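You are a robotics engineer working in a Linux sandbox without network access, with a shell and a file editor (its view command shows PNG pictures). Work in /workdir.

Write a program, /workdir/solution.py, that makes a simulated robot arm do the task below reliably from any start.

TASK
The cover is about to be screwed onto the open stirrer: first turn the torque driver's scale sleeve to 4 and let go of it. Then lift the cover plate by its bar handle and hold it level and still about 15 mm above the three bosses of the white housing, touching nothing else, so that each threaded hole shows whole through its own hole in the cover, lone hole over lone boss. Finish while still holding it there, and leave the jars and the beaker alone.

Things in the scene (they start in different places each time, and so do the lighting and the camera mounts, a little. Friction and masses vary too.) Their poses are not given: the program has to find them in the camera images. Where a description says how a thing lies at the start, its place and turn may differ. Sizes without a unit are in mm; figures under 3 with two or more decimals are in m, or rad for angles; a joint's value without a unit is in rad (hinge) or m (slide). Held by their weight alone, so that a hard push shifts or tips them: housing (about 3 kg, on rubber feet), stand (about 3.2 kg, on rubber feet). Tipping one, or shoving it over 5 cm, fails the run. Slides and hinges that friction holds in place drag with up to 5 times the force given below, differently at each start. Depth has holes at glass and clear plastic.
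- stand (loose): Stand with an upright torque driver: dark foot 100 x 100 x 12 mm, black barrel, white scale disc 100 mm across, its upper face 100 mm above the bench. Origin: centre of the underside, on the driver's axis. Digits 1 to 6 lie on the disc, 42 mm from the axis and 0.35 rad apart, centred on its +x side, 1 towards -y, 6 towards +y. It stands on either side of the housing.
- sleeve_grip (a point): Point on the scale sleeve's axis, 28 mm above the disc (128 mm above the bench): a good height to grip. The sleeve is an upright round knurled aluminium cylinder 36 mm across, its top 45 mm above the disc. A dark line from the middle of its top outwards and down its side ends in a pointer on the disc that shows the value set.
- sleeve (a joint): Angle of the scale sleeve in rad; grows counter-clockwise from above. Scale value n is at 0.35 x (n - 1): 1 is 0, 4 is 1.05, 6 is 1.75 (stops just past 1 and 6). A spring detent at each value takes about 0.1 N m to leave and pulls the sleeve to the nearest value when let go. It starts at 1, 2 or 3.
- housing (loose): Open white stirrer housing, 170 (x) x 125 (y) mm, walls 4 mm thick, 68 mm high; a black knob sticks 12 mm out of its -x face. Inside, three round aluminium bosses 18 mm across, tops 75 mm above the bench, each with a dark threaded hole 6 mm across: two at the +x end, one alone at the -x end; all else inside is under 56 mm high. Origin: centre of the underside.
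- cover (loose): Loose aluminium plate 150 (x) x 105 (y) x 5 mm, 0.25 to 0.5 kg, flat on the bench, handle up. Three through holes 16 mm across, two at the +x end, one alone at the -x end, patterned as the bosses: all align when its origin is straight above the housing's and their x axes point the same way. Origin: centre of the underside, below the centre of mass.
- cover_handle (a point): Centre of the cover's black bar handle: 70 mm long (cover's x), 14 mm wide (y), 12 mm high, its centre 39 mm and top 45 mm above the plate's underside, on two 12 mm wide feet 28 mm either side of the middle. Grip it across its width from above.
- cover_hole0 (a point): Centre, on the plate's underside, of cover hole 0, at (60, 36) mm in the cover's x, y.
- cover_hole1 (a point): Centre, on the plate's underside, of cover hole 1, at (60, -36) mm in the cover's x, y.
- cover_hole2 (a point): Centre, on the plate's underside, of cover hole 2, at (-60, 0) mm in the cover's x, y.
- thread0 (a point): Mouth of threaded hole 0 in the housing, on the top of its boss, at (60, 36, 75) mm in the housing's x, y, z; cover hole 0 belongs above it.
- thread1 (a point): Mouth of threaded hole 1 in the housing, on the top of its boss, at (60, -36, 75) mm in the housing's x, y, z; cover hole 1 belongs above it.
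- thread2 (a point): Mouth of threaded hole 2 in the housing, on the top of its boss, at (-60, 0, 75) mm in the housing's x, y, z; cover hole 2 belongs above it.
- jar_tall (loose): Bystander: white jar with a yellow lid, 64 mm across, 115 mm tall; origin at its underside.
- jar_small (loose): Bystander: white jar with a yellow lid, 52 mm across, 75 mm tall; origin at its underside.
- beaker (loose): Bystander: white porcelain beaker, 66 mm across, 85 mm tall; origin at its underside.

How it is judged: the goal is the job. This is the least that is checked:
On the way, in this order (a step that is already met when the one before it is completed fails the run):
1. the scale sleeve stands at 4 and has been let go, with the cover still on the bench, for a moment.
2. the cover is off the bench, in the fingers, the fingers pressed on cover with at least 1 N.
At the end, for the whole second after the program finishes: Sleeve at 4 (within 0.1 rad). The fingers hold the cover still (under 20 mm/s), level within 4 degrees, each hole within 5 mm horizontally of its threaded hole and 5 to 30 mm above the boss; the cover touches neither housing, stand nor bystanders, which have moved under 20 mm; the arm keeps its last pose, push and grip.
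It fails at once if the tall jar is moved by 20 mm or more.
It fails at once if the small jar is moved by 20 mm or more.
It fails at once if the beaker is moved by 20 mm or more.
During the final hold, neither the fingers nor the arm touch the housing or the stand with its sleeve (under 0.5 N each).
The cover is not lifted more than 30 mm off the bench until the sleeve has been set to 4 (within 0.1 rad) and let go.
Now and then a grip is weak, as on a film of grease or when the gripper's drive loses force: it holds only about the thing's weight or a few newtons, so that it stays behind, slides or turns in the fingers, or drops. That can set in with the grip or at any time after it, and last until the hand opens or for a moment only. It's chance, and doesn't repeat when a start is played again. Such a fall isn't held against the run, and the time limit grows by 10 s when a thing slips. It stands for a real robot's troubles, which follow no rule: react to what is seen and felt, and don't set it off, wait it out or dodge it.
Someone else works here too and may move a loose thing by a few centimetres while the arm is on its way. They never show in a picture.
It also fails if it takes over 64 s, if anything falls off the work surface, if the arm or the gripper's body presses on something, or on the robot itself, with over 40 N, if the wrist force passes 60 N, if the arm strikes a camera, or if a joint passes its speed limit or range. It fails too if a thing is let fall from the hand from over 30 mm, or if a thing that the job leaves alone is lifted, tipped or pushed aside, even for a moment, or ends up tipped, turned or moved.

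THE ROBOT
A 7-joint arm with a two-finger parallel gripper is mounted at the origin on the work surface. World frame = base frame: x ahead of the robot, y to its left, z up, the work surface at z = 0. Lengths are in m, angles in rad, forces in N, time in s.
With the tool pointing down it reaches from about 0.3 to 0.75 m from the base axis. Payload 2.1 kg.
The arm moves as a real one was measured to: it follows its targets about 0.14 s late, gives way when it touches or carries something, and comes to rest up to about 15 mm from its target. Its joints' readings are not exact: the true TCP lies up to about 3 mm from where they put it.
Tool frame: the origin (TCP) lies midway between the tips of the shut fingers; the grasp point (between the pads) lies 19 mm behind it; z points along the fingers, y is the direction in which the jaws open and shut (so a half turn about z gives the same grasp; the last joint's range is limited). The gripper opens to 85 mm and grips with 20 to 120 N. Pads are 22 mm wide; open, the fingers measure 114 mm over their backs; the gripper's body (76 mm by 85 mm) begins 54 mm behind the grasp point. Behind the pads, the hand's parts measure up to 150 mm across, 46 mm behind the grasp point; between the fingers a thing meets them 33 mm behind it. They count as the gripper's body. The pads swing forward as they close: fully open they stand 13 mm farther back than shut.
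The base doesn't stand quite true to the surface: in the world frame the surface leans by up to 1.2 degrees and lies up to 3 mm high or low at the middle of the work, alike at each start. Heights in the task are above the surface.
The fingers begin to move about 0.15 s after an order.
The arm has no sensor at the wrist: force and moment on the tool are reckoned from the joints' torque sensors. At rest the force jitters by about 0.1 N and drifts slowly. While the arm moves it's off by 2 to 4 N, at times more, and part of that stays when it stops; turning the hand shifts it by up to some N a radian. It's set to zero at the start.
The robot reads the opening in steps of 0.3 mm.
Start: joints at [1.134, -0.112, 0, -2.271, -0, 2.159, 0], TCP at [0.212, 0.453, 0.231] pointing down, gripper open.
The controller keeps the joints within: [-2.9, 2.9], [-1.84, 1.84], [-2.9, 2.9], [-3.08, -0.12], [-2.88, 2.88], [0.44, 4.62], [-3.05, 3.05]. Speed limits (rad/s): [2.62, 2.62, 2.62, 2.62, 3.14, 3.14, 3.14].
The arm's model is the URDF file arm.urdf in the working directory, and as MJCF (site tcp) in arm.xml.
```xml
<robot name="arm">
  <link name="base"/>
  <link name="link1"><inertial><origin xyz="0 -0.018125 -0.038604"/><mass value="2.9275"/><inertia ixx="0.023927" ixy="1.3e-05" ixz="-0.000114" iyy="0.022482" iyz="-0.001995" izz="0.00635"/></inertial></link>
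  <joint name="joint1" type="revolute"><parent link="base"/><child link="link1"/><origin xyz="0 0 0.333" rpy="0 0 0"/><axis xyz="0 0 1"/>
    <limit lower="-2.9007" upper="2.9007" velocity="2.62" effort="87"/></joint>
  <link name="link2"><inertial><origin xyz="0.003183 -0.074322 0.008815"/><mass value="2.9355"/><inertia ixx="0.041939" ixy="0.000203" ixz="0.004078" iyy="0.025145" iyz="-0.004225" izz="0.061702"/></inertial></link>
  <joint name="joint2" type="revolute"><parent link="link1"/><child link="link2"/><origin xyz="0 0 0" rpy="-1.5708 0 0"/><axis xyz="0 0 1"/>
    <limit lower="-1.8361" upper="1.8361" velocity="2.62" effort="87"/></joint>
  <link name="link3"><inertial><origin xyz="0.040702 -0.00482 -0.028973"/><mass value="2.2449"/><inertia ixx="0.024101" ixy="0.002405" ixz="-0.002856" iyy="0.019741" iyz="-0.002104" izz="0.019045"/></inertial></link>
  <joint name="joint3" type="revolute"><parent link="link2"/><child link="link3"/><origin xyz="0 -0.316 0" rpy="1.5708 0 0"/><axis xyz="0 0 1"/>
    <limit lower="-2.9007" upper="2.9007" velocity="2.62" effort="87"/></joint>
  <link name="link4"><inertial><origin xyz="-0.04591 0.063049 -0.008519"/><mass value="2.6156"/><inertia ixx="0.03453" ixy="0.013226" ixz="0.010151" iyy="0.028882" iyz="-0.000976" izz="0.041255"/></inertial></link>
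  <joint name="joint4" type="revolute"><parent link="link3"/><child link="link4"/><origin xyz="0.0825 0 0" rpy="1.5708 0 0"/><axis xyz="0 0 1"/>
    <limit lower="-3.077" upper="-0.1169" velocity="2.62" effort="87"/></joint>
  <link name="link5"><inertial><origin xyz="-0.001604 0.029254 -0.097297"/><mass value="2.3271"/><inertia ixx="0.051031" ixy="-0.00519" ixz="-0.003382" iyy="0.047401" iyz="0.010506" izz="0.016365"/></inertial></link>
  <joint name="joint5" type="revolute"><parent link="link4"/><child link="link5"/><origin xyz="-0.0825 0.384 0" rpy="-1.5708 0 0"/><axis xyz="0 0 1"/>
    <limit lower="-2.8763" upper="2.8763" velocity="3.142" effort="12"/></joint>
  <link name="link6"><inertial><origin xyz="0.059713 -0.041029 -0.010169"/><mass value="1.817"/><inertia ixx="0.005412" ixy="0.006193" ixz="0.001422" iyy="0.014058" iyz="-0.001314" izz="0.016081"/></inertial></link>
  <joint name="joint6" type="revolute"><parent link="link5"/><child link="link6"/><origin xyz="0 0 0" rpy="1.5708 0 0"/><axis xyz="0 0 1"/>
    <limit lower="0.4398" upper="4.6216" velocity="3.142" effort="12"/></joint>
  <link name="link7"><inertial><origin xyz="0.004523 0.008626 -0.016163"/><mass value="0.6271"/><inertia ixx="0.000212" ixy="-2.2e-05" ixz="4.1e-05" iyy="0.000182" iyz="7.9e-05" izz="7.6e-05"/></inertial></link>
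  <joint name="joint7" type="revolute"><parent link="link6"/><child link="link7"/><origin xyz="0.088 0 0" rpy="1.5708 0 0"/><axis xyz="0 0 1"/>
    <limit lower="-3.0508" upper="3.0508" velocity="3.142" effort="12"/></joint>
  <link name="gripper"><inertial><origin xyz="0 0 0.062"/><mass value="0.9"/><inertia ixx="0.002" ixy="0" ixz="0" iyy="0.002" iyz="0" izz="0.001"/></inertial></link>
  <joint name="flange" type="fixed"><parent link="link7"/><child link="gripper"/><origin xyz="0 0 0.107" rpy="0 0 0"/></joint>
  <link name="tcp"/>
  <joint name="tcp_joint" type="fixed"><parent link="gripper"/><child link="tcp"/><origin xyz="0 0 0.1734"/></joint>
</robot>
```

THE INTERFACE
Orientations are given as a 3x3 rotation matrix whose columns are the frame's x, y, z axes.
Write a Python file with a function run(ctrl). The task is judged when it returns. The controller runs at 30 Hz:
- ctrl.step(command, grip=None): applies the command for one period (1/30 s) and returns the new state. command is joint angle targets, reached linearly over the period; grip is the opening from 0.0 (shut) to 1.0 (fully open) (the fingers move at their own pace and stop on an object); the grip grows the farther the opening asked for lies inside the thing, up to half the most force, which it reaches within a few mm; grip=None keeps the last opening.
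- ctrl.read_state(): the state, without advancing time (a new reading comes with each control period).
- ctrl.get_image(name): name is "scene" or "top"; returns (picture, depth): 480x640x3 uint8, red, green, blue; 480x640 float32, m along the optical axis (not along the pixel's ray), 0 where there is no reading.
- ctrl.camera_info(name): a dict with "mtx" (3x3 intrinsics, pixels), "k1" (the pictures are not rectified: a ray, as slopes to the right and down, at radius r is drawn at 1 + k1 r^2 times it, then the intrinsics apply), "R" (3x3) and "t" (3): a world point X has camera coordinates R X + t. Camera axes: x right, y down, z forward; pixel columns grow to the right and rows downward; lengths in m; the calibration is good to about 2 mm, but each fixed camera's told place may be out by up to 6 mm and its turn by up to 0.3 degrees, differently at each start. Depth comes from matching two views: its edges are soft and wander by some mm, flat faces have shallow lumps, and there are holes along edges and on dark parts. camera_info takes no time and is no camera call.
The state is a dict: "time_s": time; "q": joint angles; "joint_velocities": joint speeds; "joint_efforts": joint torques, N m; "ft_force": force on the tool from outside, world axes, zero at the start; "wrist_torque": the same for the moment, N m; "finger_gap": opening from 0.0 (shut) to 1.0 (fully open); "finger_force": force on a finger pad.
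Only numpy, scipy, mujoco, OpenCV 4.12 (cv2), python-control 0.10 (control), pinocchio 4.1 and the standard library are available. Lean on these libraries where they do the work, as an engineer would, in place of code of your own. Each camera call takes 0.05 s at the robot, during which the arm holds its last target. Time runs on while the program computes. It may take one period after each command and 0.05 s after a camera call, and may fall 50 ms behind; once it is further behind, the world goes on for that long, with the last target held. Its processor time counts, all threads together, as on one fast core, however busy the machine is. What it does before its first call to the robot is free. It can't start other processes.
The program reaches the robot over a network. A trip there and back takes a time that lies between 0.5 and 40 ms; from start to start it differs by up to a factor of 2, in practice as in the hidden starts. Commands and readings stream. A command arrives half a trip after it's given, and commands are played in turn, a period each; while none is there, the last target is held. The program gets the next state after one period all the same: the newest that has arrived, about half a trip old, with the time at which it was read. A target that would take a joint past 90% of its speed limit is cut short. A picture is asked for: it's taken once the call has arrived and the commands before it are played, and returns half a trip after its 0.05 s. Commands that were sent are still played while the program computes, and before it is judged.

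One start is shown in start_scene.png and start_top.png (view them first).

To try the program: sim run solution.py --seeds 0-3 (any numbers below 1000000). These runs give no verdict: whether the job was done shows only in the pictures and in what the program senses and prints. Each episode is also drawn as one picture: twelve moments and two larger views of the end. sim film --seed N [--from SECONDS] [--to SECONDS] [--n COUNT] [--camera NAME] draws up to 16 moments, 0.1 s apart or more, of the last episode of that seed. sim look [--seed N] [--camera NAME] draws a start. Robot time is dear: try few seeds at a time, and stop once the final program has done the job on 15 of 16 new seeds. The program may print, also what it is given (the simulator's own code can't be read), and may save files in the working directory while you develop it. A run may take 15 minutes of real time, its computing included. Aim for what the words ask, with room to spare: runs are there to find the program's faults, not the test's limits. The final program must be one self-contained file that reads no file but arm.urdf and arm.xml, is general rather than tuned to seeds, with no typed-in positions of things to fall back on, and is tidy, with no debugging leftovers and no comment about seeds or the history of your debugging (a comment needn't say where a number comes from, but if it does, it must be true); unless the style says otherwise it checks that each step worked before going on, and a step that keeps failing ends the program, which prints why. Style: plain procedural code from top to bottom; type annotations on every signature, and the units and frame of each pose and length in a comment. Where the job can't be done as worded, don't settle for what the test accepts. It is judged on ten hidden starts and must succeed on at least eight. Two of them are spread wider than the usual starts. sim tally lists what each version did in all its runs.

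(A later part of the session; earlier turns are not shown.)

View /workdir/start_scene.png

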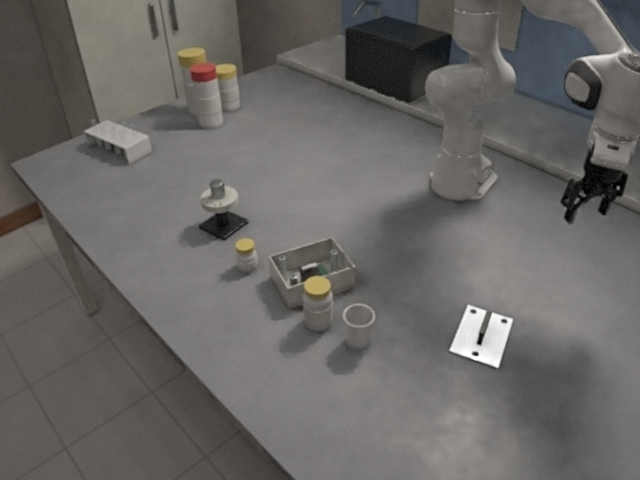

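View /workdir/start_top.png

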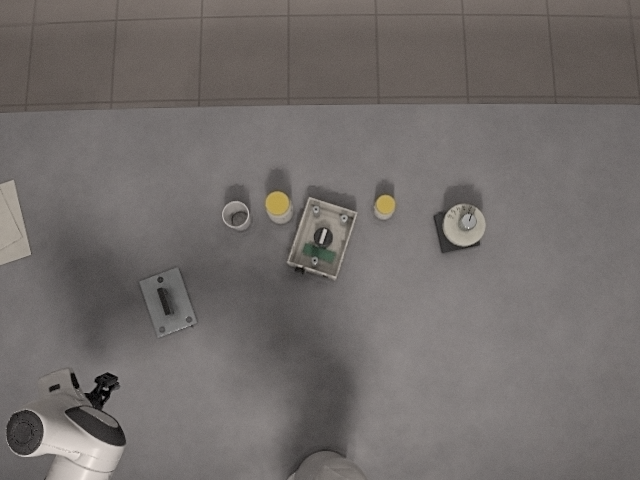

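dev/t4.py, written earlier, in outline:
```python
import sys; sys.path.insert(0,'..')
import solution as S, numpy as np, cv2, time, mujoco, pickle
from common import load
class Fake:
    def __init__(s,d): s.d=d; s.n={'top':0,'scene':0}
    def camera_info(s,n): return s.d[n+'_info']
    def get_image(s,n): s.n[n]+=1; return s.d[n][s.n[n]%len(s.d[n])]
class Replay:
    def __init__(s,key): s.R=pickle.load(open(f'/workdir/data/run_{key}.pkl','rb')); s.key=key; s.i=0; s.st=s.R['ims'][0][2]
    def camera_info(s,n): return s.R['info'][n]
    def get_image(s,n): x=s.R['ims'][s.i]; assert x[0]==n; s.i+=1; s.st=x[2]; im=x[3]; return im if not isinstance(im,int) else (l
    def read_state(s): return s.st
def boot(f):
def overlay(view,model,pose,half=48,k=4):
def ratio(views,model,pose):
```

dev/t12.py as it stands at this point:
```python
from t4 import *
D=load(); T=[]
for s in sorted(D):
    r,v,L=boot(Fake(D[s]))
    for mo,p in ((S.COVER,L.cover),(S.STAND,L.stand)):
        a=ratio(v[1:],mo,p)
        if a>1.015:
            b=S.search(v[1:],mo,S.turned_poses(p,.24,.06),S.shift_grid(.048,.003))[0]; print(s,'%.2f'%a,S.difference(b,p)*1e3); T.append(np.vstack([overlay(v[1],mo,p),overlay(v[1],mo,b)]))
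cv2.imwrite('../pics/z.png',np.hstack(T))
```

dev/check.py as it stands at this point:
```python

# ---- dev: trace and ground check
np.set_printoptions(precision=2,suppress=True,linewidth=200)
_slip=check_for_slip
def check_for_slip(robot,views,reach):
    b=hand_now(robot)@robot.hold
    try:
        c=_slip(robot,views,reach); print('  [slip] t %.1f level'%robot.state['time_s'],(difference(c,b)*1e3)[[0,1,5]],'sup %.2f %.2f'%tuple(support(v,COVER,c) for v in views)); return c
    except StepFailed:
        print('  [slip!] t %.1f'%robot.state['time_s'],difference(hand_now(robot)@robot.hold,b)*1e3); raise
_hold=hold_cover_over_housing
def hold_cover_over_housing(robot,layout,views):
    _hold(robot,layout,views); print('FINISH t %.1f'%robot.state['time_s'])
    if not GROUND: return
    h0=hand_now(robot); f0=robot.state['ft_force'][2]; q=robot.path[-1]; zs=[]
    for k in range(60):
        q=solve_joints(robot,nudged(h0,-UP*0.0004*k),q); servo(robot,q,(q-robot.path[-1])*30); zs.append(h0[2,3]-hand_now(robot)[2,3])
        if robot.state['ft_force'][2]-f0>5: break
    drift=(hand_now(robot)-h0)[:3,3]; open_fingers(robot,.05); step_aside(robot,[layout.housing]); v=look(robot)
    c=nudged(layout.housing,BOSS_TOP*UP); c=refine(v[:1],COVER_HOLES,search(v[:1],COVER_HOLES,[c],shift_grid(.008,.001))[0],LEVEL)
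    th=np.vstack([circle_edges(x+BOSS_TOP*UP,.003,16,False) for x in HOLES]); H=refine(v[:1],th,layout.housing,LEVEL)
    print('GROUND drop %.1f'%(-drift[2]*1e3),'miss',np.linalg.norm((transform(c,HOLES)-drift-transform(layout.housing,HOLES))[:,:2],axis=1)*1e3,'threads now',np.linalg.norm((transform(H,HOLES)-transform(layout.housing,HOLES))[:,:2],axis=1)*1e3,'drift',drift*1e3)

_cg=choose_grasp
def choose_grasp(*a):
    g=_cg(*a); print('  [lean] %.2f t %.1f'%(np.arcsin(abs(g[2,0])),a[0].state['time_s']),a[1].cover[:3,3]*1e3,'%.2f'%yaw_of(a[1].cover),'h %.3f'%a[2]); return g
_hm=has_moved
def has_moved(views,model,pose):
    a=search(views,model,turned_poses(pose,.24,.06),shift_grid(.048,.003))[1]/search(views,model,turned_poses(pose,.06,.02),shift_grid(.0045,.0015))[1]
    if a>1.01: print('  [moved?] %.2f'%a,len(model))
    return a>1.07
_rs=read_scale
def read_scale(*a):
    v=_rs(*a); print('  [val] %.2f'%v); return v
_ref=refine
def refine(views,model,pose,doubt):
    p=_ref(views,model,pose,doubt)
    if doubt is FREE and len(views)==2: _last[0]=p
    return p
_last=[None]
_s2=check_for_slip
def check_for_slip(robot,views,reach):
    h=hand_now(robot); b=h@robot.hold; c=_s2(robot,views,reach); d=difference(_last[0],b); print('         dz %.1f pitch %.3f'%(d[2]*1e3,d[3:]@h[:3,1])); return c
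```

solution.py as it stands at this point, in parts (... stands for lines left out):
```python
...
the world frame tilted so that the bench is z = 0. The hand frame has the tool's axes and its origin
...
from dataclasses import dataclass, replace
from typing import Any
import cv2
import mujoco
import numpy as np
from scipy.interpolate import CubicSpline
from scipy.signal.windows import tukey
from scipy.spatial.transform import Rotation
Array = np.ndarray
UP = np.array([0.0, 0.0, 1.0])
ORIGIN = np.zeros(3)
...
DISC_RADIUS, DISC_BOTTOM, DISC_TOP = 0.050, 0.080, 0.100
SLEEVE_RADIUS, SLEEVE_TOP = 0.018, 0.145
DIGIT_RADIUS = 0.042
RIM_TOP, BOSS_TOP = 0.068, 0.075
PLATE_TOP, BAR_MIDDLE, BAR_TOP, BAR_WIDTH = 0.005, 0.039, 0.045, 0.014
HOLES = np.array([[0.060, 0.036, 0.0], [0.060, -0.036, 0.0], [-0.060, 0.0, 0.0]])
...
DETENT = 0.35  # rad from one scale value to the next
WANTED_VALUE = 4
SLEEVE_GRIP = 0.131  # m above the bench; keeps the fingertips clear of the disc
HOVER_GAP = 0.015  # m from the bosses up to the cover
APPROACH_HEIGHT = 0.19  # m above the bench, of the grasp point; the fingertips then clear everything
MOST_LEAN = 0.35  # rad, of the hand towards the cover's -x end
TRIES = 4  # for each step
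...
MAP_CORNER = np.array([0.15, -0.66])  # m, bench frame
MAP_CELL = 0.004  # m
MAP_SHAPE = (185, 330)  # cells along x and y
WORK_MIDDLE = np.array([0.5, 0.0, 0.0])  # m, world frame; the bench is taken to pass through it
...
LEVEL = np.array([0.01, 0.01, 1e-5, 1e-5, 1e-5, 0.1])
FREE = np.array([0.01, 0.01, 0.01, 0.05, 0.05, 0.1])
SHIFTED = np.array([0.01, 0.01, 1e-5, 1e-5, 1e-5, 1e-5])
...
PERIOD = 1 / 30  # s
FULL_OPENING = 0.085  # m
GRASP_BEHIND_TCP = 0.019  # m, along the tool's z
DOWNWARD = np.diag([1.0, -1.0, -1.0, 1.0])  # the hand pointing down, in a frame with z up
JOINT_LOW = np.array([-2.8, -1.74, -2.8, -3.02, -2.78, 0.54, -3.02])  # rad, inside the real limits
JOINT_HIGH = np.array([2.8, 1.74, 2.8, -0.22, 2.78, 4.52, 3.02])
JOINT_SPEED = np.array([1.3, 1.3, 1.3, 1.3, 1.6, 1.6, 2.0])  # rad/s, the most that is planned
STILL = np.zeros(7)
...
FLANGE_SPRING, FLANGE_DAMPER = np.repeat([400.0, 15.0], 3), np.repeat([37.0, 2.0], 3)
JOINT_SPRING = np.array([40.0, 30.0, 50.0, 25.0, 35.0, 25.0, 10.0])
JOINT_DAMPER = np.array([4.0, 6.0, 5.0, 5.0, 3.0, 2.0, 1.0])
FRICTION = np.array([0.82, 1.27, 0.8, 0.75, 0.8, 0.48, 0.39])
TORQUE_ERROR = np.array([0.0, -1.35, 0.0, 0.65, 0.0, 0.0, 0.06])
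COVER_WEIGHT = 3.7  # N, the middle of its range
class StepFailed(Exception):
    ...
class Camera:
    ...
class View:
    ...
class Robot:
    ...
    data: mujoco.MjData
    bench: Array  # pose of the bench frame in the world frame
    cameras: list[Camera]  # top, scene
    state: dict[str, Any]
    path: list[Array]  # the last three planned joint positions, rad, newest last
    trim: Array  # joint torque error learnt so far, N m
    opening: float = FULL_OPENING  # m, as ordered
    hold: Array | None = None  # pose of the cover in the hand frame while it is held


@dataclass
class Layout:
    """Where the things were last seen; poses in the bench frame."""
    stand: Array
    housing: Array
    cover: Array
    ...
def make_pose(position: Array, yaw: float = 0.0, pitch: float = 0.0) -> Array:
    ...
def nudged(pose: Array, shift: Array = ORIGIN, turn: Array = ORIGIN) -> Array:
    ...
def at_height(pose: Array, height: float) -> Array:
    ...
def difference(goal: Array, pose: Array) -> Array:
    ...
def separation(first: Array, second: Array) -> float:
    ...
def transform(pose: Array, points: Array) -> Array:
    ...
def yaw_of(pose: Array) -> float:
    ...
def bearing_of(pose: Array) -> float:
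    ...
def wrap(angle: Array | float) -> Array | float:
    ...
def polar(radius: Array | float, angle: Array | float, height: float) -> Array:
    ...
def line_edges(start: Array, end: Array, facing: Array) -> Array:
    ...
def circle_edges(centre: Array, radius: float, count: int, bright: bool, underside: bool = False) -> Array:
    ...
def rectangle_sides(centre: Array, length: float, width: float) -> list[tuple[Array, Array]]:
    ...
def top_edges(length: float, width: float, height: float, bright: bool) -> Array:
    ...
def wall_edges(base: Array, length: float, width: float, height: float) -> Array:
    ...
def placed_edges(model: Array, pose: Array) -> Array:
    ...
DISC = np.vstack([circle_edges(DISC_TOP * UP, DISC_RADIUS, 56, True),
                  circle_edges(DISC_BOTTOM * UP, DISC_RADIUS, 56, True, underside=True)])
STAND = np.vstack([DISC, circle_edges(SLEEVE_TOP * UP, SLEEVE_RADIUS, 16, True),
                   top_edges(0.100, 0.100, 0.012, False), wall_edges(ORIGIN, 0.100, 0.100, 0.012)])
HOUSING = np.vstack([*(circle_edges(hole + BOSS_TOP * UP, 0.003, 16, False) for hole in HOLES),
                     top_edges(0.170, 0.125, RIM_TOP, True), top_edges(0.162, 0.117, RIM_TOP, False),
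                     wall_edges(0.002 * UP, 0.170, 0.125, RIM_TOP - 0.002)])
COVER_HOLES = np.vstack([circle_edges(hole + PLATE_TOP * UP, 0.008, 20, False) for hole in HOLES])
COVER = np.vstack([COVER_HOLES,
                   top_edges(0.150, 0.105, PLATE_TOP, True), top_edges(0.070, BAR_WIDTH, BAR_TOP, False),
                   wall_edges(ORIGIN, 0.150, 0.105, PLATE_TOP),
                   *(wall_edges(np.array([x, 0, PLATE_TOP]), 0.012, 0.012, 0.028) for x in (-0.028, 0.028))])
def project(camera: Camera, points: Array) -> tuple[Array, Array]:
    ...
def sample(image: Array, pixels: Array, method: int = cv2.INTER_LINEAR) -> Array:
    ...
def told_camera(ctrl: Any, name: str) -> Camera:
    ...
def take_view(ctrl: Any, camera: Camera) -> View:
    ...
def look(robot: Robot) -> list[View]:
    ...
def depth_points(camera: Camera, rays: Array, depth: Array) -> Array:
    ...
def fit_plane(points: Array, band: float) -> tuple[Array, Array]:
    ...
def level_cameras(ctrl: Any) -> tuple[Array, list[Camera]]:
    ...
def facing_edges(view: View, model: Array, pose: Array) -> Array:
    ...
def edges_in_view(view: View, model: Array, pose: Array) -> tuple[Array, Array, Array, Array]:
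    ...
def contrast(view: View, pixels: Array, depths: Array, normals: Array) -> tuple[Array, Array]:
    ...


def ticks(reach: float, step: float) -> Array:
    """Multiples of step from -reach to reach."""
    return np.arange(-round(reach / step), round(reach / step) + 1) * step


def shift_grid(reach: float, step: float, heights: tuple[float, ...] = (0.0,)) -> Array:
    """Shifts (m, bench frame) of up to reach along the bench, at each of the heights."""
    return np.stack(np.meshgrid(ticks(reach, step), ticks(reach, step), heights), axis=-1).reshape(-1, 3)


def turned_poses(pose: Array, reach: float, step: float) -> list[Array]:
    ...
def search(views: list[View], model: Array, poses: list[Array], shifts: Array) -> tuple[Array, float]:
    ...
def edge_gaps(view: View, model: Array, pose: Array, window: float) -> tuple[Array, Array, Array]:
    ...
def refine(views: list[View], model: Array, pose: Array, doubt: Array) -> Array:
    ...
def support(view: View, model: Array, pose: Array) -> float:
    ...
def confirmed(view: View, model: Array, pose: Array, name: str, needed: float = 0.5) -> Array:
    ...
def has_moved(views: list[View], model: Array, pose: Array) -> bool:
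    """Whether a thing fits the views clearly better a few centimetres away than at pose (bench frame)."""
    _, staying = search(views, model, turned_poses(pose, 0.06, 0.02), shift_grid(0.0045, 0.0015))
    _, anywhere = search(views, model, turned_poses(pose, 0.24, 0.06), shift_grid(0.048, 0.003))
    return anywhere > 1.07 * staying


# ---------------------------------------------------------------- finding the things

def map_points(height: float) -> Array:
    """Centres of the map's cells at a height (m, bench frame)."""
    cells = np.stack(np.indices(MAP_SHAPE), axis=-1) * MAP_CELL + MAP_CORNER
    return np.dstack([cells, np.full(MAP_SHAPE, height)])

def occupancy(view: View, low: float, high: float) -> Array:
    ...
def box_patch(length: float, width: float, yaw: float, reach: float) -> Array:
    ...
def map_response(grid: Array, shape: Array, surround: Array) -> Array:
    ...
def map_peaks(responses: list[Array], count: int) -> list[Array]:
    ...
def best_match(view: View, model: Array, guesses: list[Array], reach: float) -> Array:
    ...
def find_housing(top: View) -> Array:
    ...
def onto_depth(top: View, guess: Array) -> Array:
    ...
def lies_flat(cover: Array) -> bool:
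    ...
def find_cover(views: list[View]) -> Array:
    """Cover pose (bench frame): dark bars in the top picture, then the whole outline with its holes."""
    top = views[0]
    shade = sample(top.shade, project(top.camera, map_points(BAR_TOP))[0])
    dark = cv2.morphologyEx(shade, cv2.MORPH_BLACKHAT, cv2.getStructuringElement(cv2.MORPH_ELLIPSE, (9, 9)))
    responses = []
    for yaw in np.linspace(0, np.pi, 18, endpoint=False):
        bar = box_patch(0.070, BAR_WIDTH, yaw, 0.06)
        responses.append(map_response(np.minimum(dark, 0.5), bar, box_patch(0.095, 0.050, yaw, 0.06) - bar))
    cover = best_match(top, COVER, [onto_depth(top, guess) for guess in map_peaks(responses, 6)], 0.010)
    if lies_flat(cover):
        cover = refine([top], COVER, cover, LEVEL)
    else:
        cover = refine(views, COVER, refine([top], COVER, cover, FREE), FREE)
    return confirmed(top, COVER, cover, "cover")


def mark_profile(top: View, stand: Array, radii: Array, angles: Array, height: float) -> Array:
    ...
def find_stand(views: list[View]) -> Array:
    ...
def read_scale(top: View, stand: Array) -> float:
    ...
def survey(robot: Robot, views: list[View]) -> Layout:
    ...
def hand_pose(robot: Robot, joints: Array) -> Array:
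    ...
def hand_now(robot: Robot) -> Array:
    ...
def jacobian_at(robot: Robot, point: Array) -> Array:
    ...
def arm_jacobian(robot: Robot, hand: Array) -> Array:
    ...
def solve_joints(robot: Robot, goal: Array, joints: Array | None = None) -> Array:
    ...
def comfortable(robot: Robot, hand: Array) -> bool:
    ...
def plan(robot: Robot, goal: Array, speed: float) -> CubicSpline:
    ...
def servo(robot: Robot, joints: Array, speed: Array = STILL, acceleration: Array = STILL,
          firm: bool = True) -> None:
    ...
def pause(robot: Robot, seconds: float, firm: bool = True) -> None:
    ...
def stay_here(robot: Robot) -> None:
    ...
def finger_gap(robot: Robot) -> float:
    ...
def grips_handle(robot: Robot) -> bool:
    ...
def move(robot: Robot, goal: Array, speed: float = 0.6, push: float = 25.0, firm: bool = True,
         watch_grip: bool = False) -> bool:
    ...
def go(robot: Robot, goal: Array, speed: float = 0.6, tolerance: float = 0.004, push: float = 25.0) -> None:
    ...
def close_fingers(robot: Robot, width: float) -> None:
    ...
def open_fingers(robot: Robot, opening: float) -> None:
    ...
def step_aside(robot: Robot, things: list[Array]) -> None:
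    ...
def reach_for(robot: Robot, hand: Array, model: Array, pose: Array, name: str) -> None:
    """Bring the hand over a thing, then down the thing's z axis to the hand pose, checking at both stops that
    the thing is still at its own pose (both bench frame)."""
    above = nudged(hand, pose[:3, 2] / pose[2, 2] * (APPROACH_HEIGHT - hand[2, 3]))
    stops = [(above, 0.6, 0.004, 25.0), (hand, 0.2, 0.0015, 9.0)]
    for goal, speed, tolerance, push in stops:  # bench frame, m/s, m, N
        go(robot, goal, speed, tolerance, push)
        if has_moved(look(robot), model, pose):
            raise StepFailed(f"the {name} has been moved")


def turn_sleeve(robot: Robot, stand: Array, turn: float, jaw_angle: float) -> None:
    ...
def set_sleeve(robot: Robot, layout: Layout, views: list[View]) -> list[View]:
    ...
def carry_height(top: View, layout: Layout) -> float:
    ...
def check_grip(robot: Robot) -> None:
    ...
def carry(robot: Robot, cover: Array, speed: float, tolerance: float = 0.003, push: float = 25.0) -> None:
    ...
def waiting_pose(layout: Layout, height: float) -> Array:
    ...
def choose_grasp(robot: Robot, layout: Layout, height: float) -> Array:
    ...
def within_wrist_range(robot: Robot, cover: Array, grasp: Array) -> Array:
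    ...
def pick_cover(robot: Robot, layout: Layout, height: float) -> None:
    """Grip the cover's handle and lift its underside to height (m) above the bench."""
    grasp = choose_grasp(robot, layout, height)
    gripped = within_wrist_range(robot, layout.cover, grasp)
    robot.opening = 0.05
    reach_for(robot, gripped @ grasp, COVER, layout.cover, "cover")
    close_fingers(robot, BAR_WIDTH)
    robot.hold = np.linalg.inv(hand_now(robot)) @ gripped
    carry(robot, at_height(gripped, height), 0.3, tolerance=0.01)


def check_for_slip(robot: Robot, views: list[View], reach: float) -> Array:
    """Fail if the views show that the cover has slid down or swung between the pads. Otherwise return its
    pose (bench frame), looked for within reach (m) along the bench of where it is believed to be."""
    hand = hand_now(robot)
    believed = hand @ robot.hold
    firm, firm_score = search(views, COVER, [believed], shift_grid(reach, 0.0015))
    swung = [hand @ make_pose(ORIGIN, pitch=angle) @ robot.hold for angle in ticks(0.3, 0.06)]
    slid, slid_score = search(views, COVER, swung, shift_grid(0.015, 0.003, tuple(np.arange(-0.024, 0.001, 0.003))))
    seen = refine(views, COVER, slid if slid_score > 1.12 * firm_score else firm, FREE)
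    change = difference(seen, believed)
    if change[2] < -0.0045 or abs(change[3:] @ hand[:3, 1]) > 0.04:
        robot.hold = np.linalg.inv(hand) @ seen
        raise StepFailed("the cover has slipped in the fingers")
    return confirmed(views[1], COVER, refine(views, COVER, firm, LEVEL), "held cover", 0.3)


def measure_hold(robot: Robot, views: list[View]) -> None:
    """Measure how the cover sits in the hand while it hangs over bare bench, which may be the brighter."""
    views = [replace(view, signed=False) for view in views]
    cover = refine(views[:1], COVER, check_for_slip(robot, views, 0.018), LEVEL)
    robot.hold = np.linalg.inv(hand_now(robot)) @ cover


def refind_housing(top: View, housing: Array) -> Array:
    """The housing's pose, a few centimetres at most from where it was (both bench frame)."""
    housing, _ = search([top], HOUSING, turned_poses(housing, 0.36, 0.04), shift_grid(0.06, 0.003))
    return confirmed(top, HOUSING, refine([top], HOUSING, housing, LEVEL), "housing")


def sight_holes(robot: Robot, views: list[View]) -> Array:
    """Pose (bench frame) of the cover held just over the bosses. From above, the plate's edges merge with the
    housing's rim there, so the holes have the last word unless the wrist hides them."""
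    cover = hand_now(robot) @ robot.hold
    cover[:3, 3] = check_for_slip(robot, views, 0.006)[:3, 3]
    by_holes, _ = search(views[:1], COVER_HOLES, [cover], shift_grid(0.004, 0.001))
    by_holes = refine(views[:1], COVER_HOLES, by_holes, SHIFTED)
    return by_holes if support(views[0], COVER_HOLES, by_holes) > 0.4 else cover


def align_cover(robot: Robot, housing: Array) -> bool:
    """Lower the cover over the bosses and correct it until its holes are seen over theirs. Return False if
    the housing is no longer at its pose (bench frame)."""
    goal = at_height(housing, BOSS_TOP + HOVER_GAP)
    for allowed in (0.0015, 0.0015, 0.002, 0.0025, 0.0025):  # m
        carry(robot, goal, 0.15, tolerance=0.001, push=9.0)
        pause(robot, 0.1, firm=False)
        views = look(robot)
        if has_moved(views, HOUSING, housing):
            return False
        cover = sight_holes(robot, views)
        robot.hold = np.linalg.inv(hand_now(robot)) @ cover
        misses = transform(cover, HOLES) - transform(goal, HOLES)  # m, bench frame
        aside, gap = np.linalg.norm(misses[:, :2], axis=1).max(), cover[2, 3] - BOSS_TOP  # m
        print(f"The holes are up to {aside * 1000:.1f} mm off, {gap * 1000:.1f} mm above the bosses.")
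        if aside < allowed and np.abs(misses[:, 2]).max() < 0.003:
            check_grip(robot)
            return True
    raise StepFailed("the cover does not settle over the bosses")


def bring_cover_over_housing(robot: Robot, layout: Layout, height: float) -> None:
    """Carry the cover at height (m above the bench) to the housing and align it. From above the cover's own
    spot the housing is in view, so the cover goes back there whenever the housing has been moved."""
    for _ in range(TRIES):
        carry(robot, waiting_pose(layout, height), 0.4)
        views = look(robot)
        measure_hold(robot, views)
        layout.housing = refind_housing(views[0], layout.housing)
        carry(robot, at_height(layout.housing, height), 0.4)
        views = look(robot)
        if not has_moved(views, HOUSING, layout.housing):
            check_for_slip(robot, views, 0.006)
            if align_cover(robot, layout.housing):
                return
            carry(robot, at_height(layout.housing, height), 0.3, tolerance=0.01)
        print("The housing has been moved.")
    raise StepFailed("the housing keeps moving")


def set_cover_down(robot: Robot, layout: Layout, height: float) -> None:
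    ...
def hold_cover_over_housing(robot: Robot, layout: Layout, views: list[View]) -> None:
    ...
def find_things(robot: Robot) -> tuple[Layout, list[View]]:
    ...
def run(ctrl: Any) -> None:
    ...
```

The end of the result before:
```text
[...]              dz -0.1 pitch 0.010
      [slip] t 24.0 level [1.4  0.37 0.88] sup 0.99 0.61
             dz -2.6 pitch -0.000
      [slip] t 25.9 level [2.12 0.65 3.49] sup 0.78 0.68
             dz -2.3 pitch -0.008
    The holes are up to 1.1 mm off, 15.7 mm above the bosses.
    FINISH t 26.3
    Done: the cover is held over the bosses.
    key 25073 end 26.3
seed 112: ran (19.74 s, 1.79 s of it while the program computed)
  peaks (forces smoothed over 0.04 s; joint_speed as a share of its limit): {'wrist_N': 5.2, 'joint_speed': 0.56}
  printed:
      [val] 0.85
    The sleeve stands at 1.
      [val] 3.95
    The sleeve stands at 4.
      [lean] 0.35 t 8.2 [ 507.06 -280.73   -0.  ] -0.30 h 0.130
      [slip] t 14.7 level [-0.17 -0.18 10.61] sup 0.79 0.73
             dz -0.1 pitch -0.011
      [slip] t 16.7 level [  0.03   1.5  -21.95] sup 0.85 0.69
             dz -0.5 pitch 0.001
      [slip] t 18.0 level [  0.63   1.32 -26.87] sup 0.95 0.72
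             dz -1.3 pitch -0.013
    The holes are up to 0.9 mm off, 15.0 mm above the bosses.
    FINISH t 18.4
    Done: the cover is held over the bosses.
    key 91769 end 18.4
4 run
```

```bash
cd /workdir/dev; cat > t13.py <<'E'
from t4 import *
from dataclasses import replace
import glob
T=[]
for fn in sorted(glob.glob('../data/im_*_0.pkl')):
    key=fn.split('_')[1]; f=Replay(key); r,v,L=boot(f); n=len(f.R['ims']); out=[]
    held=[k for k in range(4,n,2) if f.R['ims'][k][2]['finger_force']>40]
    if key in('57780',): continue
    for k in held[-4:]:
        f.i=k; v=S.look(r); h=S.hand_now(r); lean=np.arcsin(abs(h[2,0])); c=h@np.linalg.inv(S.make_pose(.039*S.UP,pitch=-lean)@S.DOWNWARD); c=S.make_pose(c[:3,3],S.yaw_of(c)); y0=S.yaw_of(c)
        over=np.linalg.norm(c[:2,3]-L.housing[:2,3])<.03
        if not over: v=[replace(x,signed=False) for x in v]
        c=S.search(v,S.COVER,[c],S.shift_grid(.015,.0015,(-.002,0,.002)))[0]; b=S.refine(v,S.COVER,c,S.LEVEL); t=S.refine(v[:1],S.COVER,b,S.LEVEL); sc=S.refine(v[1:],S.COVER,b,S.LEVEL)
        out.append(('S' if not over else 'A' if c[2,3]>.1 else 'F')+' both %3.0f top %3.0f sc %3.0f'%tuple(S.wrap(S.yaw_of(x)-y0)*1e3 for x in (b,t,sc)))
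        if key=='91769': T.append(np.vstack([overlay(x,S.COVER,t) for x in v]))
    print(key,' | '.join(out))
cv2.imwrite('../pics/z.png',np.hstack(T))
E
OMP_NUM_THREADS=1 OPENBLAS_NUM_THREADS=1 python3 t13.py
```

View /workdir/pics/z.png

```text
01302 S both   1 top   1 sc   6 | A both   1 top  -7 sc   4 | F both   2 top   2 sc   9 | F both  -0 top  -6 sc  11
08694 S both   3 top   2 sc   9 | A both   1 top   9 sc  -1 | F both   4 top   6 sc   3
11462 S both -12 top  -6 sc   2 | A both  -1 top   3 sc  13 | F both   3 top  -7 sc  24 | F both   0 top -11 sc  16
14016 S both   4 top   2 sc  -4 | A both   3 top   6 sc  -8 | F both   2 top   6 sc  -7
14545 S both   3 top  -0 sc   2 | A both   2 top   1 sc   1 | F both   2 top -10 sc  15
23160 S both  -4 top  -7 sc   8 | A both   8 top   8 sc  11 | F both   1 top  12 sc  -1
25073 S both   5 top   6 sc   6 | A both   7 top   6 sc   8 | F both   9 top   9 sc  10
27739 F both  -3 top   2 sc  -6 | S both   3 top  12 sc -12 | A both   9 top   7 sc  13 | F both   4 top   5 sc -10
30290 A both  14 top   8 sc   9 | S both   2 top   1 sc -16 | A both  14 top  10 sc  26 | F both   5 top  -0 sc   6
33132 S both  -2 top  -6 sc  -5 | A both  -2 top -16 sc  -6 | F both   0 top  -6 sc   9
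40840 S both  -1 top  -1 sc  -7 | A both   4 top   1 sc   7 | F both  16 top  -4 sc  22
41646 S both  -4 top  -4 sc  11 | A both  -7 top  -9 sc  -8 | F both  -4 top -10 sc   2 | F both  -3 top  -9 sc   1
67127 A both -11 top   1 sc  -5 | S both  -1 top  -4 sc  -6 | A both   4 top   3 sc  -2 | F both  -8 top  -3 sc -11
91769 S both   3 top  22 sc  10 | A both   4 top   1 sc  -1 | F both   0 top  -3 sc   5
```

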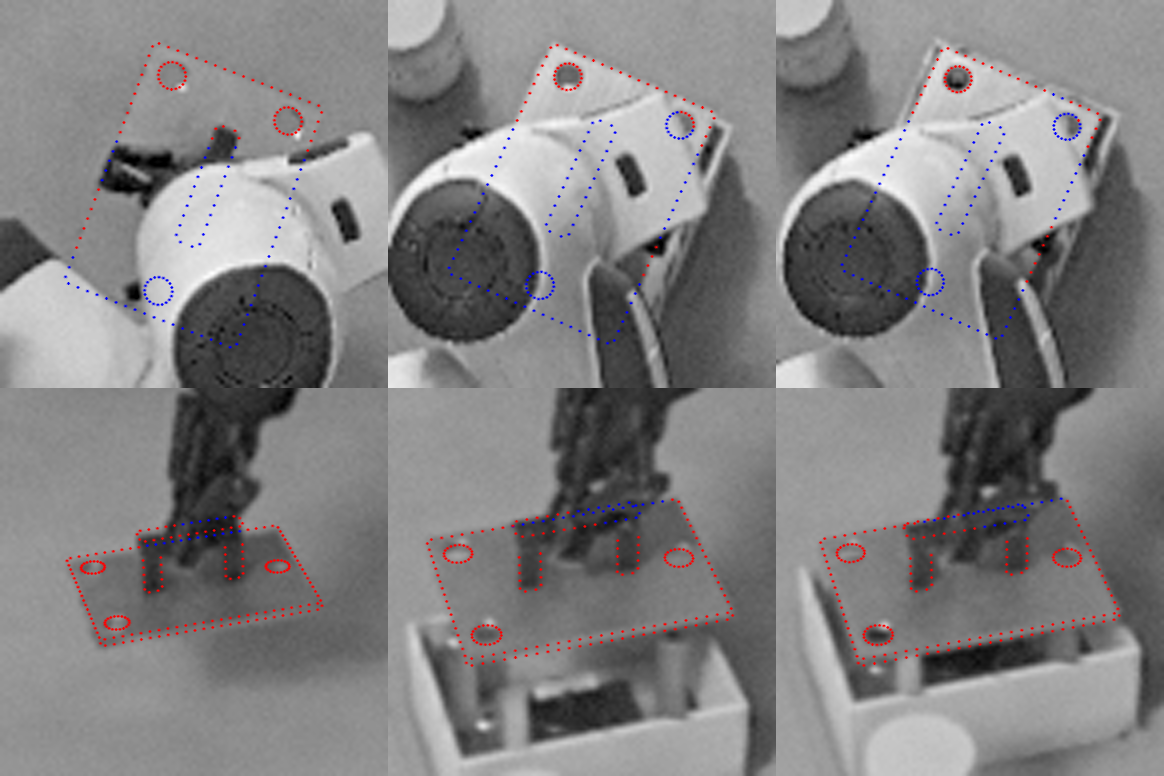

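```bash
cd /workdir; python3 - <<'E'
exec(open('/workdir/dev/ed.py').read())
rep('''    robot.hold = np.linalg.inv(hand_now(robot)) @ gripped
''','''    robot.hold = np.linalg.inv(hand_now(robot)) @ gripped
    robot.hold[:3, :3] = grasp[:3, :3].T  # the pads square the handle better than the cameras could measure
''')
between("def check_for_slip","def refind_housing",'''def check_for_slip(robot: Robot, views: list[View], reach: float) -> Array:
    """Fail if the views show that the cover has slid or swung between the pads. Otherwise return its pose
    (bench frame), looked for within reach (m) along the bench of where it is believed to be."""
    hand = hand_now(robot)
    believed = hand @ robot.hold
    firm, firm_score = search(views, COVER, [believed], shift_grid(reach, 0.0015))
    swung = [hand @ make_pose(ORIGIN, pitch=angle) @ robot.hold for angle in ticks(0.3, 0.06)]
    slid, slid_score = search(views, COVER, swung, shift_grid(0.015, 0.003, np.arange(-0.024, 0.013, 0.003)))
    seen = refine(views, COVER, slid if slid_score > 1.12 * firm_score else firm, FREE)
    change = difference(seen, believed)
    if abs(change[2]) > 0.0055 or abs(change[3:] @ hand[:3, 1]) > 0.04:
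        robot.hold = np.linalg.inv(hand) @ seen
        raise StepFailed("the cover has slipped in the fingers")
    firm = nudged(firm, 0.5 * change[2] * UP)  # arm and cameras tell the height about equally well
    return confirmed(views[1], COVER, refine(views, COVER, firm, SHIFTED), "held cover", 0.3)


def measure_hold(robot: Robot, views: list[View]) -> None:
    """Measure how the cover sits in the hand while it hangs over bare bench, which may be the brighter."""
    cover = check_for_slip(robot, [replace(view, signed=False) for view in views], 0.018)
    robot.hold = np.linalg.inv(hand_now(robot)) @ cover


''')
rep('''    cover = hand_now(robot) @ robot.hold
    cover[:3, 3] = check_for_slip(robot, views, 0.006)[:3, 3]
''','''    cover = check_for_slip(robot, views, 0.006)
''')
rep("heights: tuple[float, ...] = (0.0,)","heights: Array | float = 0.0")
rep('''        cover = refine(views, COVER, refine([top], COVER, cover, FREE), FREE)
''','''        sight = (top.camera.pose[:3, 3] - cover[:3, 3]) / np.linalg.norm(top.camera.pose[:3, 3] - cover[:3, 3])
        tilted = [nudged(cover, turn=turn) for turn in shift_grid(0.12, 0.04)]
        shifts = np.vstack([shift_grid(0.002, 0.002) + rise * sight for rise in ticks(0.024, 0.002)])
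        cover = refine(views, COVER, search(views, COVER, tilted, shifts)[0], FREE)
''')
rep('''    """Cover pose (bench frame): dark bars in the top picture, then the whole outline with its holes."""''',
'''    """Cover pose (bench frame): dark bars in the top picture, then the whole outline with its holes. If it lies
    on something, the scene view settles its height and tilt."""''')
between("def has_moved","# ---------------------------------------------------------------- finding",'''def has_moved(robot: Robot, views: list[View], model: Array, pose: Array) -> bool:
    """Whether a thing fits the views clearly better a few centimetres away than at pose (bench frame). A thing
    that was found again just where it last seemed to have left is too hidden for this test, and passes."""
    if robot.doubted is not None and separation(robot.doubted, pose) < 0.004:
        return False
    _, staying = search(views, model, turned_poses(pose, 0.06, 0.02), shift_grid(0.0045, 0.0015))
    _, anywhere = search(views, model, turned_poses(pose, 0.24, 0.06), shift_grid(0.048, 0.003))
    if anywhere <= 1.07 * staying:
        return False
    robot.doubted = pose
    return True


''')
rep("has_moved(look(robot), model, pose)","has_moved(robot, look(robot), model, pose)")
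s=s.replace("has_moved(views, HOUSING","has_moved(robot, views, HOUSING")
rep('''while it is held
''','''while it is held
    doubted: Array | None = None  # pose (bench frame) that a thing last seemed to have left
''')
rep("TRIES = 4","TRIES = 5")
save()
s=open('/workdir/dev/check.py').read()
i=s.index("_hm=has_moved"); j=s.index("_rs=read_scale"); s=s[:i]+s[j:]
open('/workdir/dev/check.py','w').write(s)
E
cd dev; cat > t14.py <<'E'
from t4 import *
T=[]
for key in ('57780','27739','67127'):
    f=Replay(key); r,v,L=boot(f); n=len(f.R['ims'])
    for k in range(4,n,2):
        f.i=k; v=S.look(r); h=S.hand_now(r)
        if h[2,3]>.24:
            t0=time.process_time(); c=S.find_cover(v); print(key,k,c[:3,3]*1e3,c[:3,2],'%.2f'%(time.process_time()-t0))
            if k>12: T.append(np.vstack([overlay(x,S.COVER,c,k=3) for x in v]))
cv2.imwrite('../pics/z.png',np.hstack(T))
E
OMP_NUM_THREADS=1 OPENBLAS_NUM_THREADS=1 python3 t14.py
```

View /workdir/pics/z.png

```text
57780 8 [ 412.36 -406.6    -0.  ] [-0.  0.  1.] 0.11
57780 18 [530.7   31.88  75.07] [-0.    0.02  1.  ] 0.21
57780 28 [532.71  33.73  75.81] [-0.01  0.01  1.  ] 0.20
57780 38 [ 519.93 -124.47   -0.  ] [-0. -0.  1.] 0.12
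57780 44 [ 519.95 -124.58   -0.  ] [-0.  0.  1.] 0.11
27739 8 [518.49 224.7   -0.  ] [0. 0. 1.] 0.11
27739 20 [578.5   -5.22  74.08] [ 0. -0.  1.] 0.21
27739 26 [579.26  -5.29  74.11] [ 0.01 -0.01  1.  ] 0.20
67127 8 [ 489.06 -401.4    -0.  ] [0. 0. 1.] 0.11
67127 18 [508.08 -36.24  -0.  ] [ 0. -0.  1.] 0.11
```

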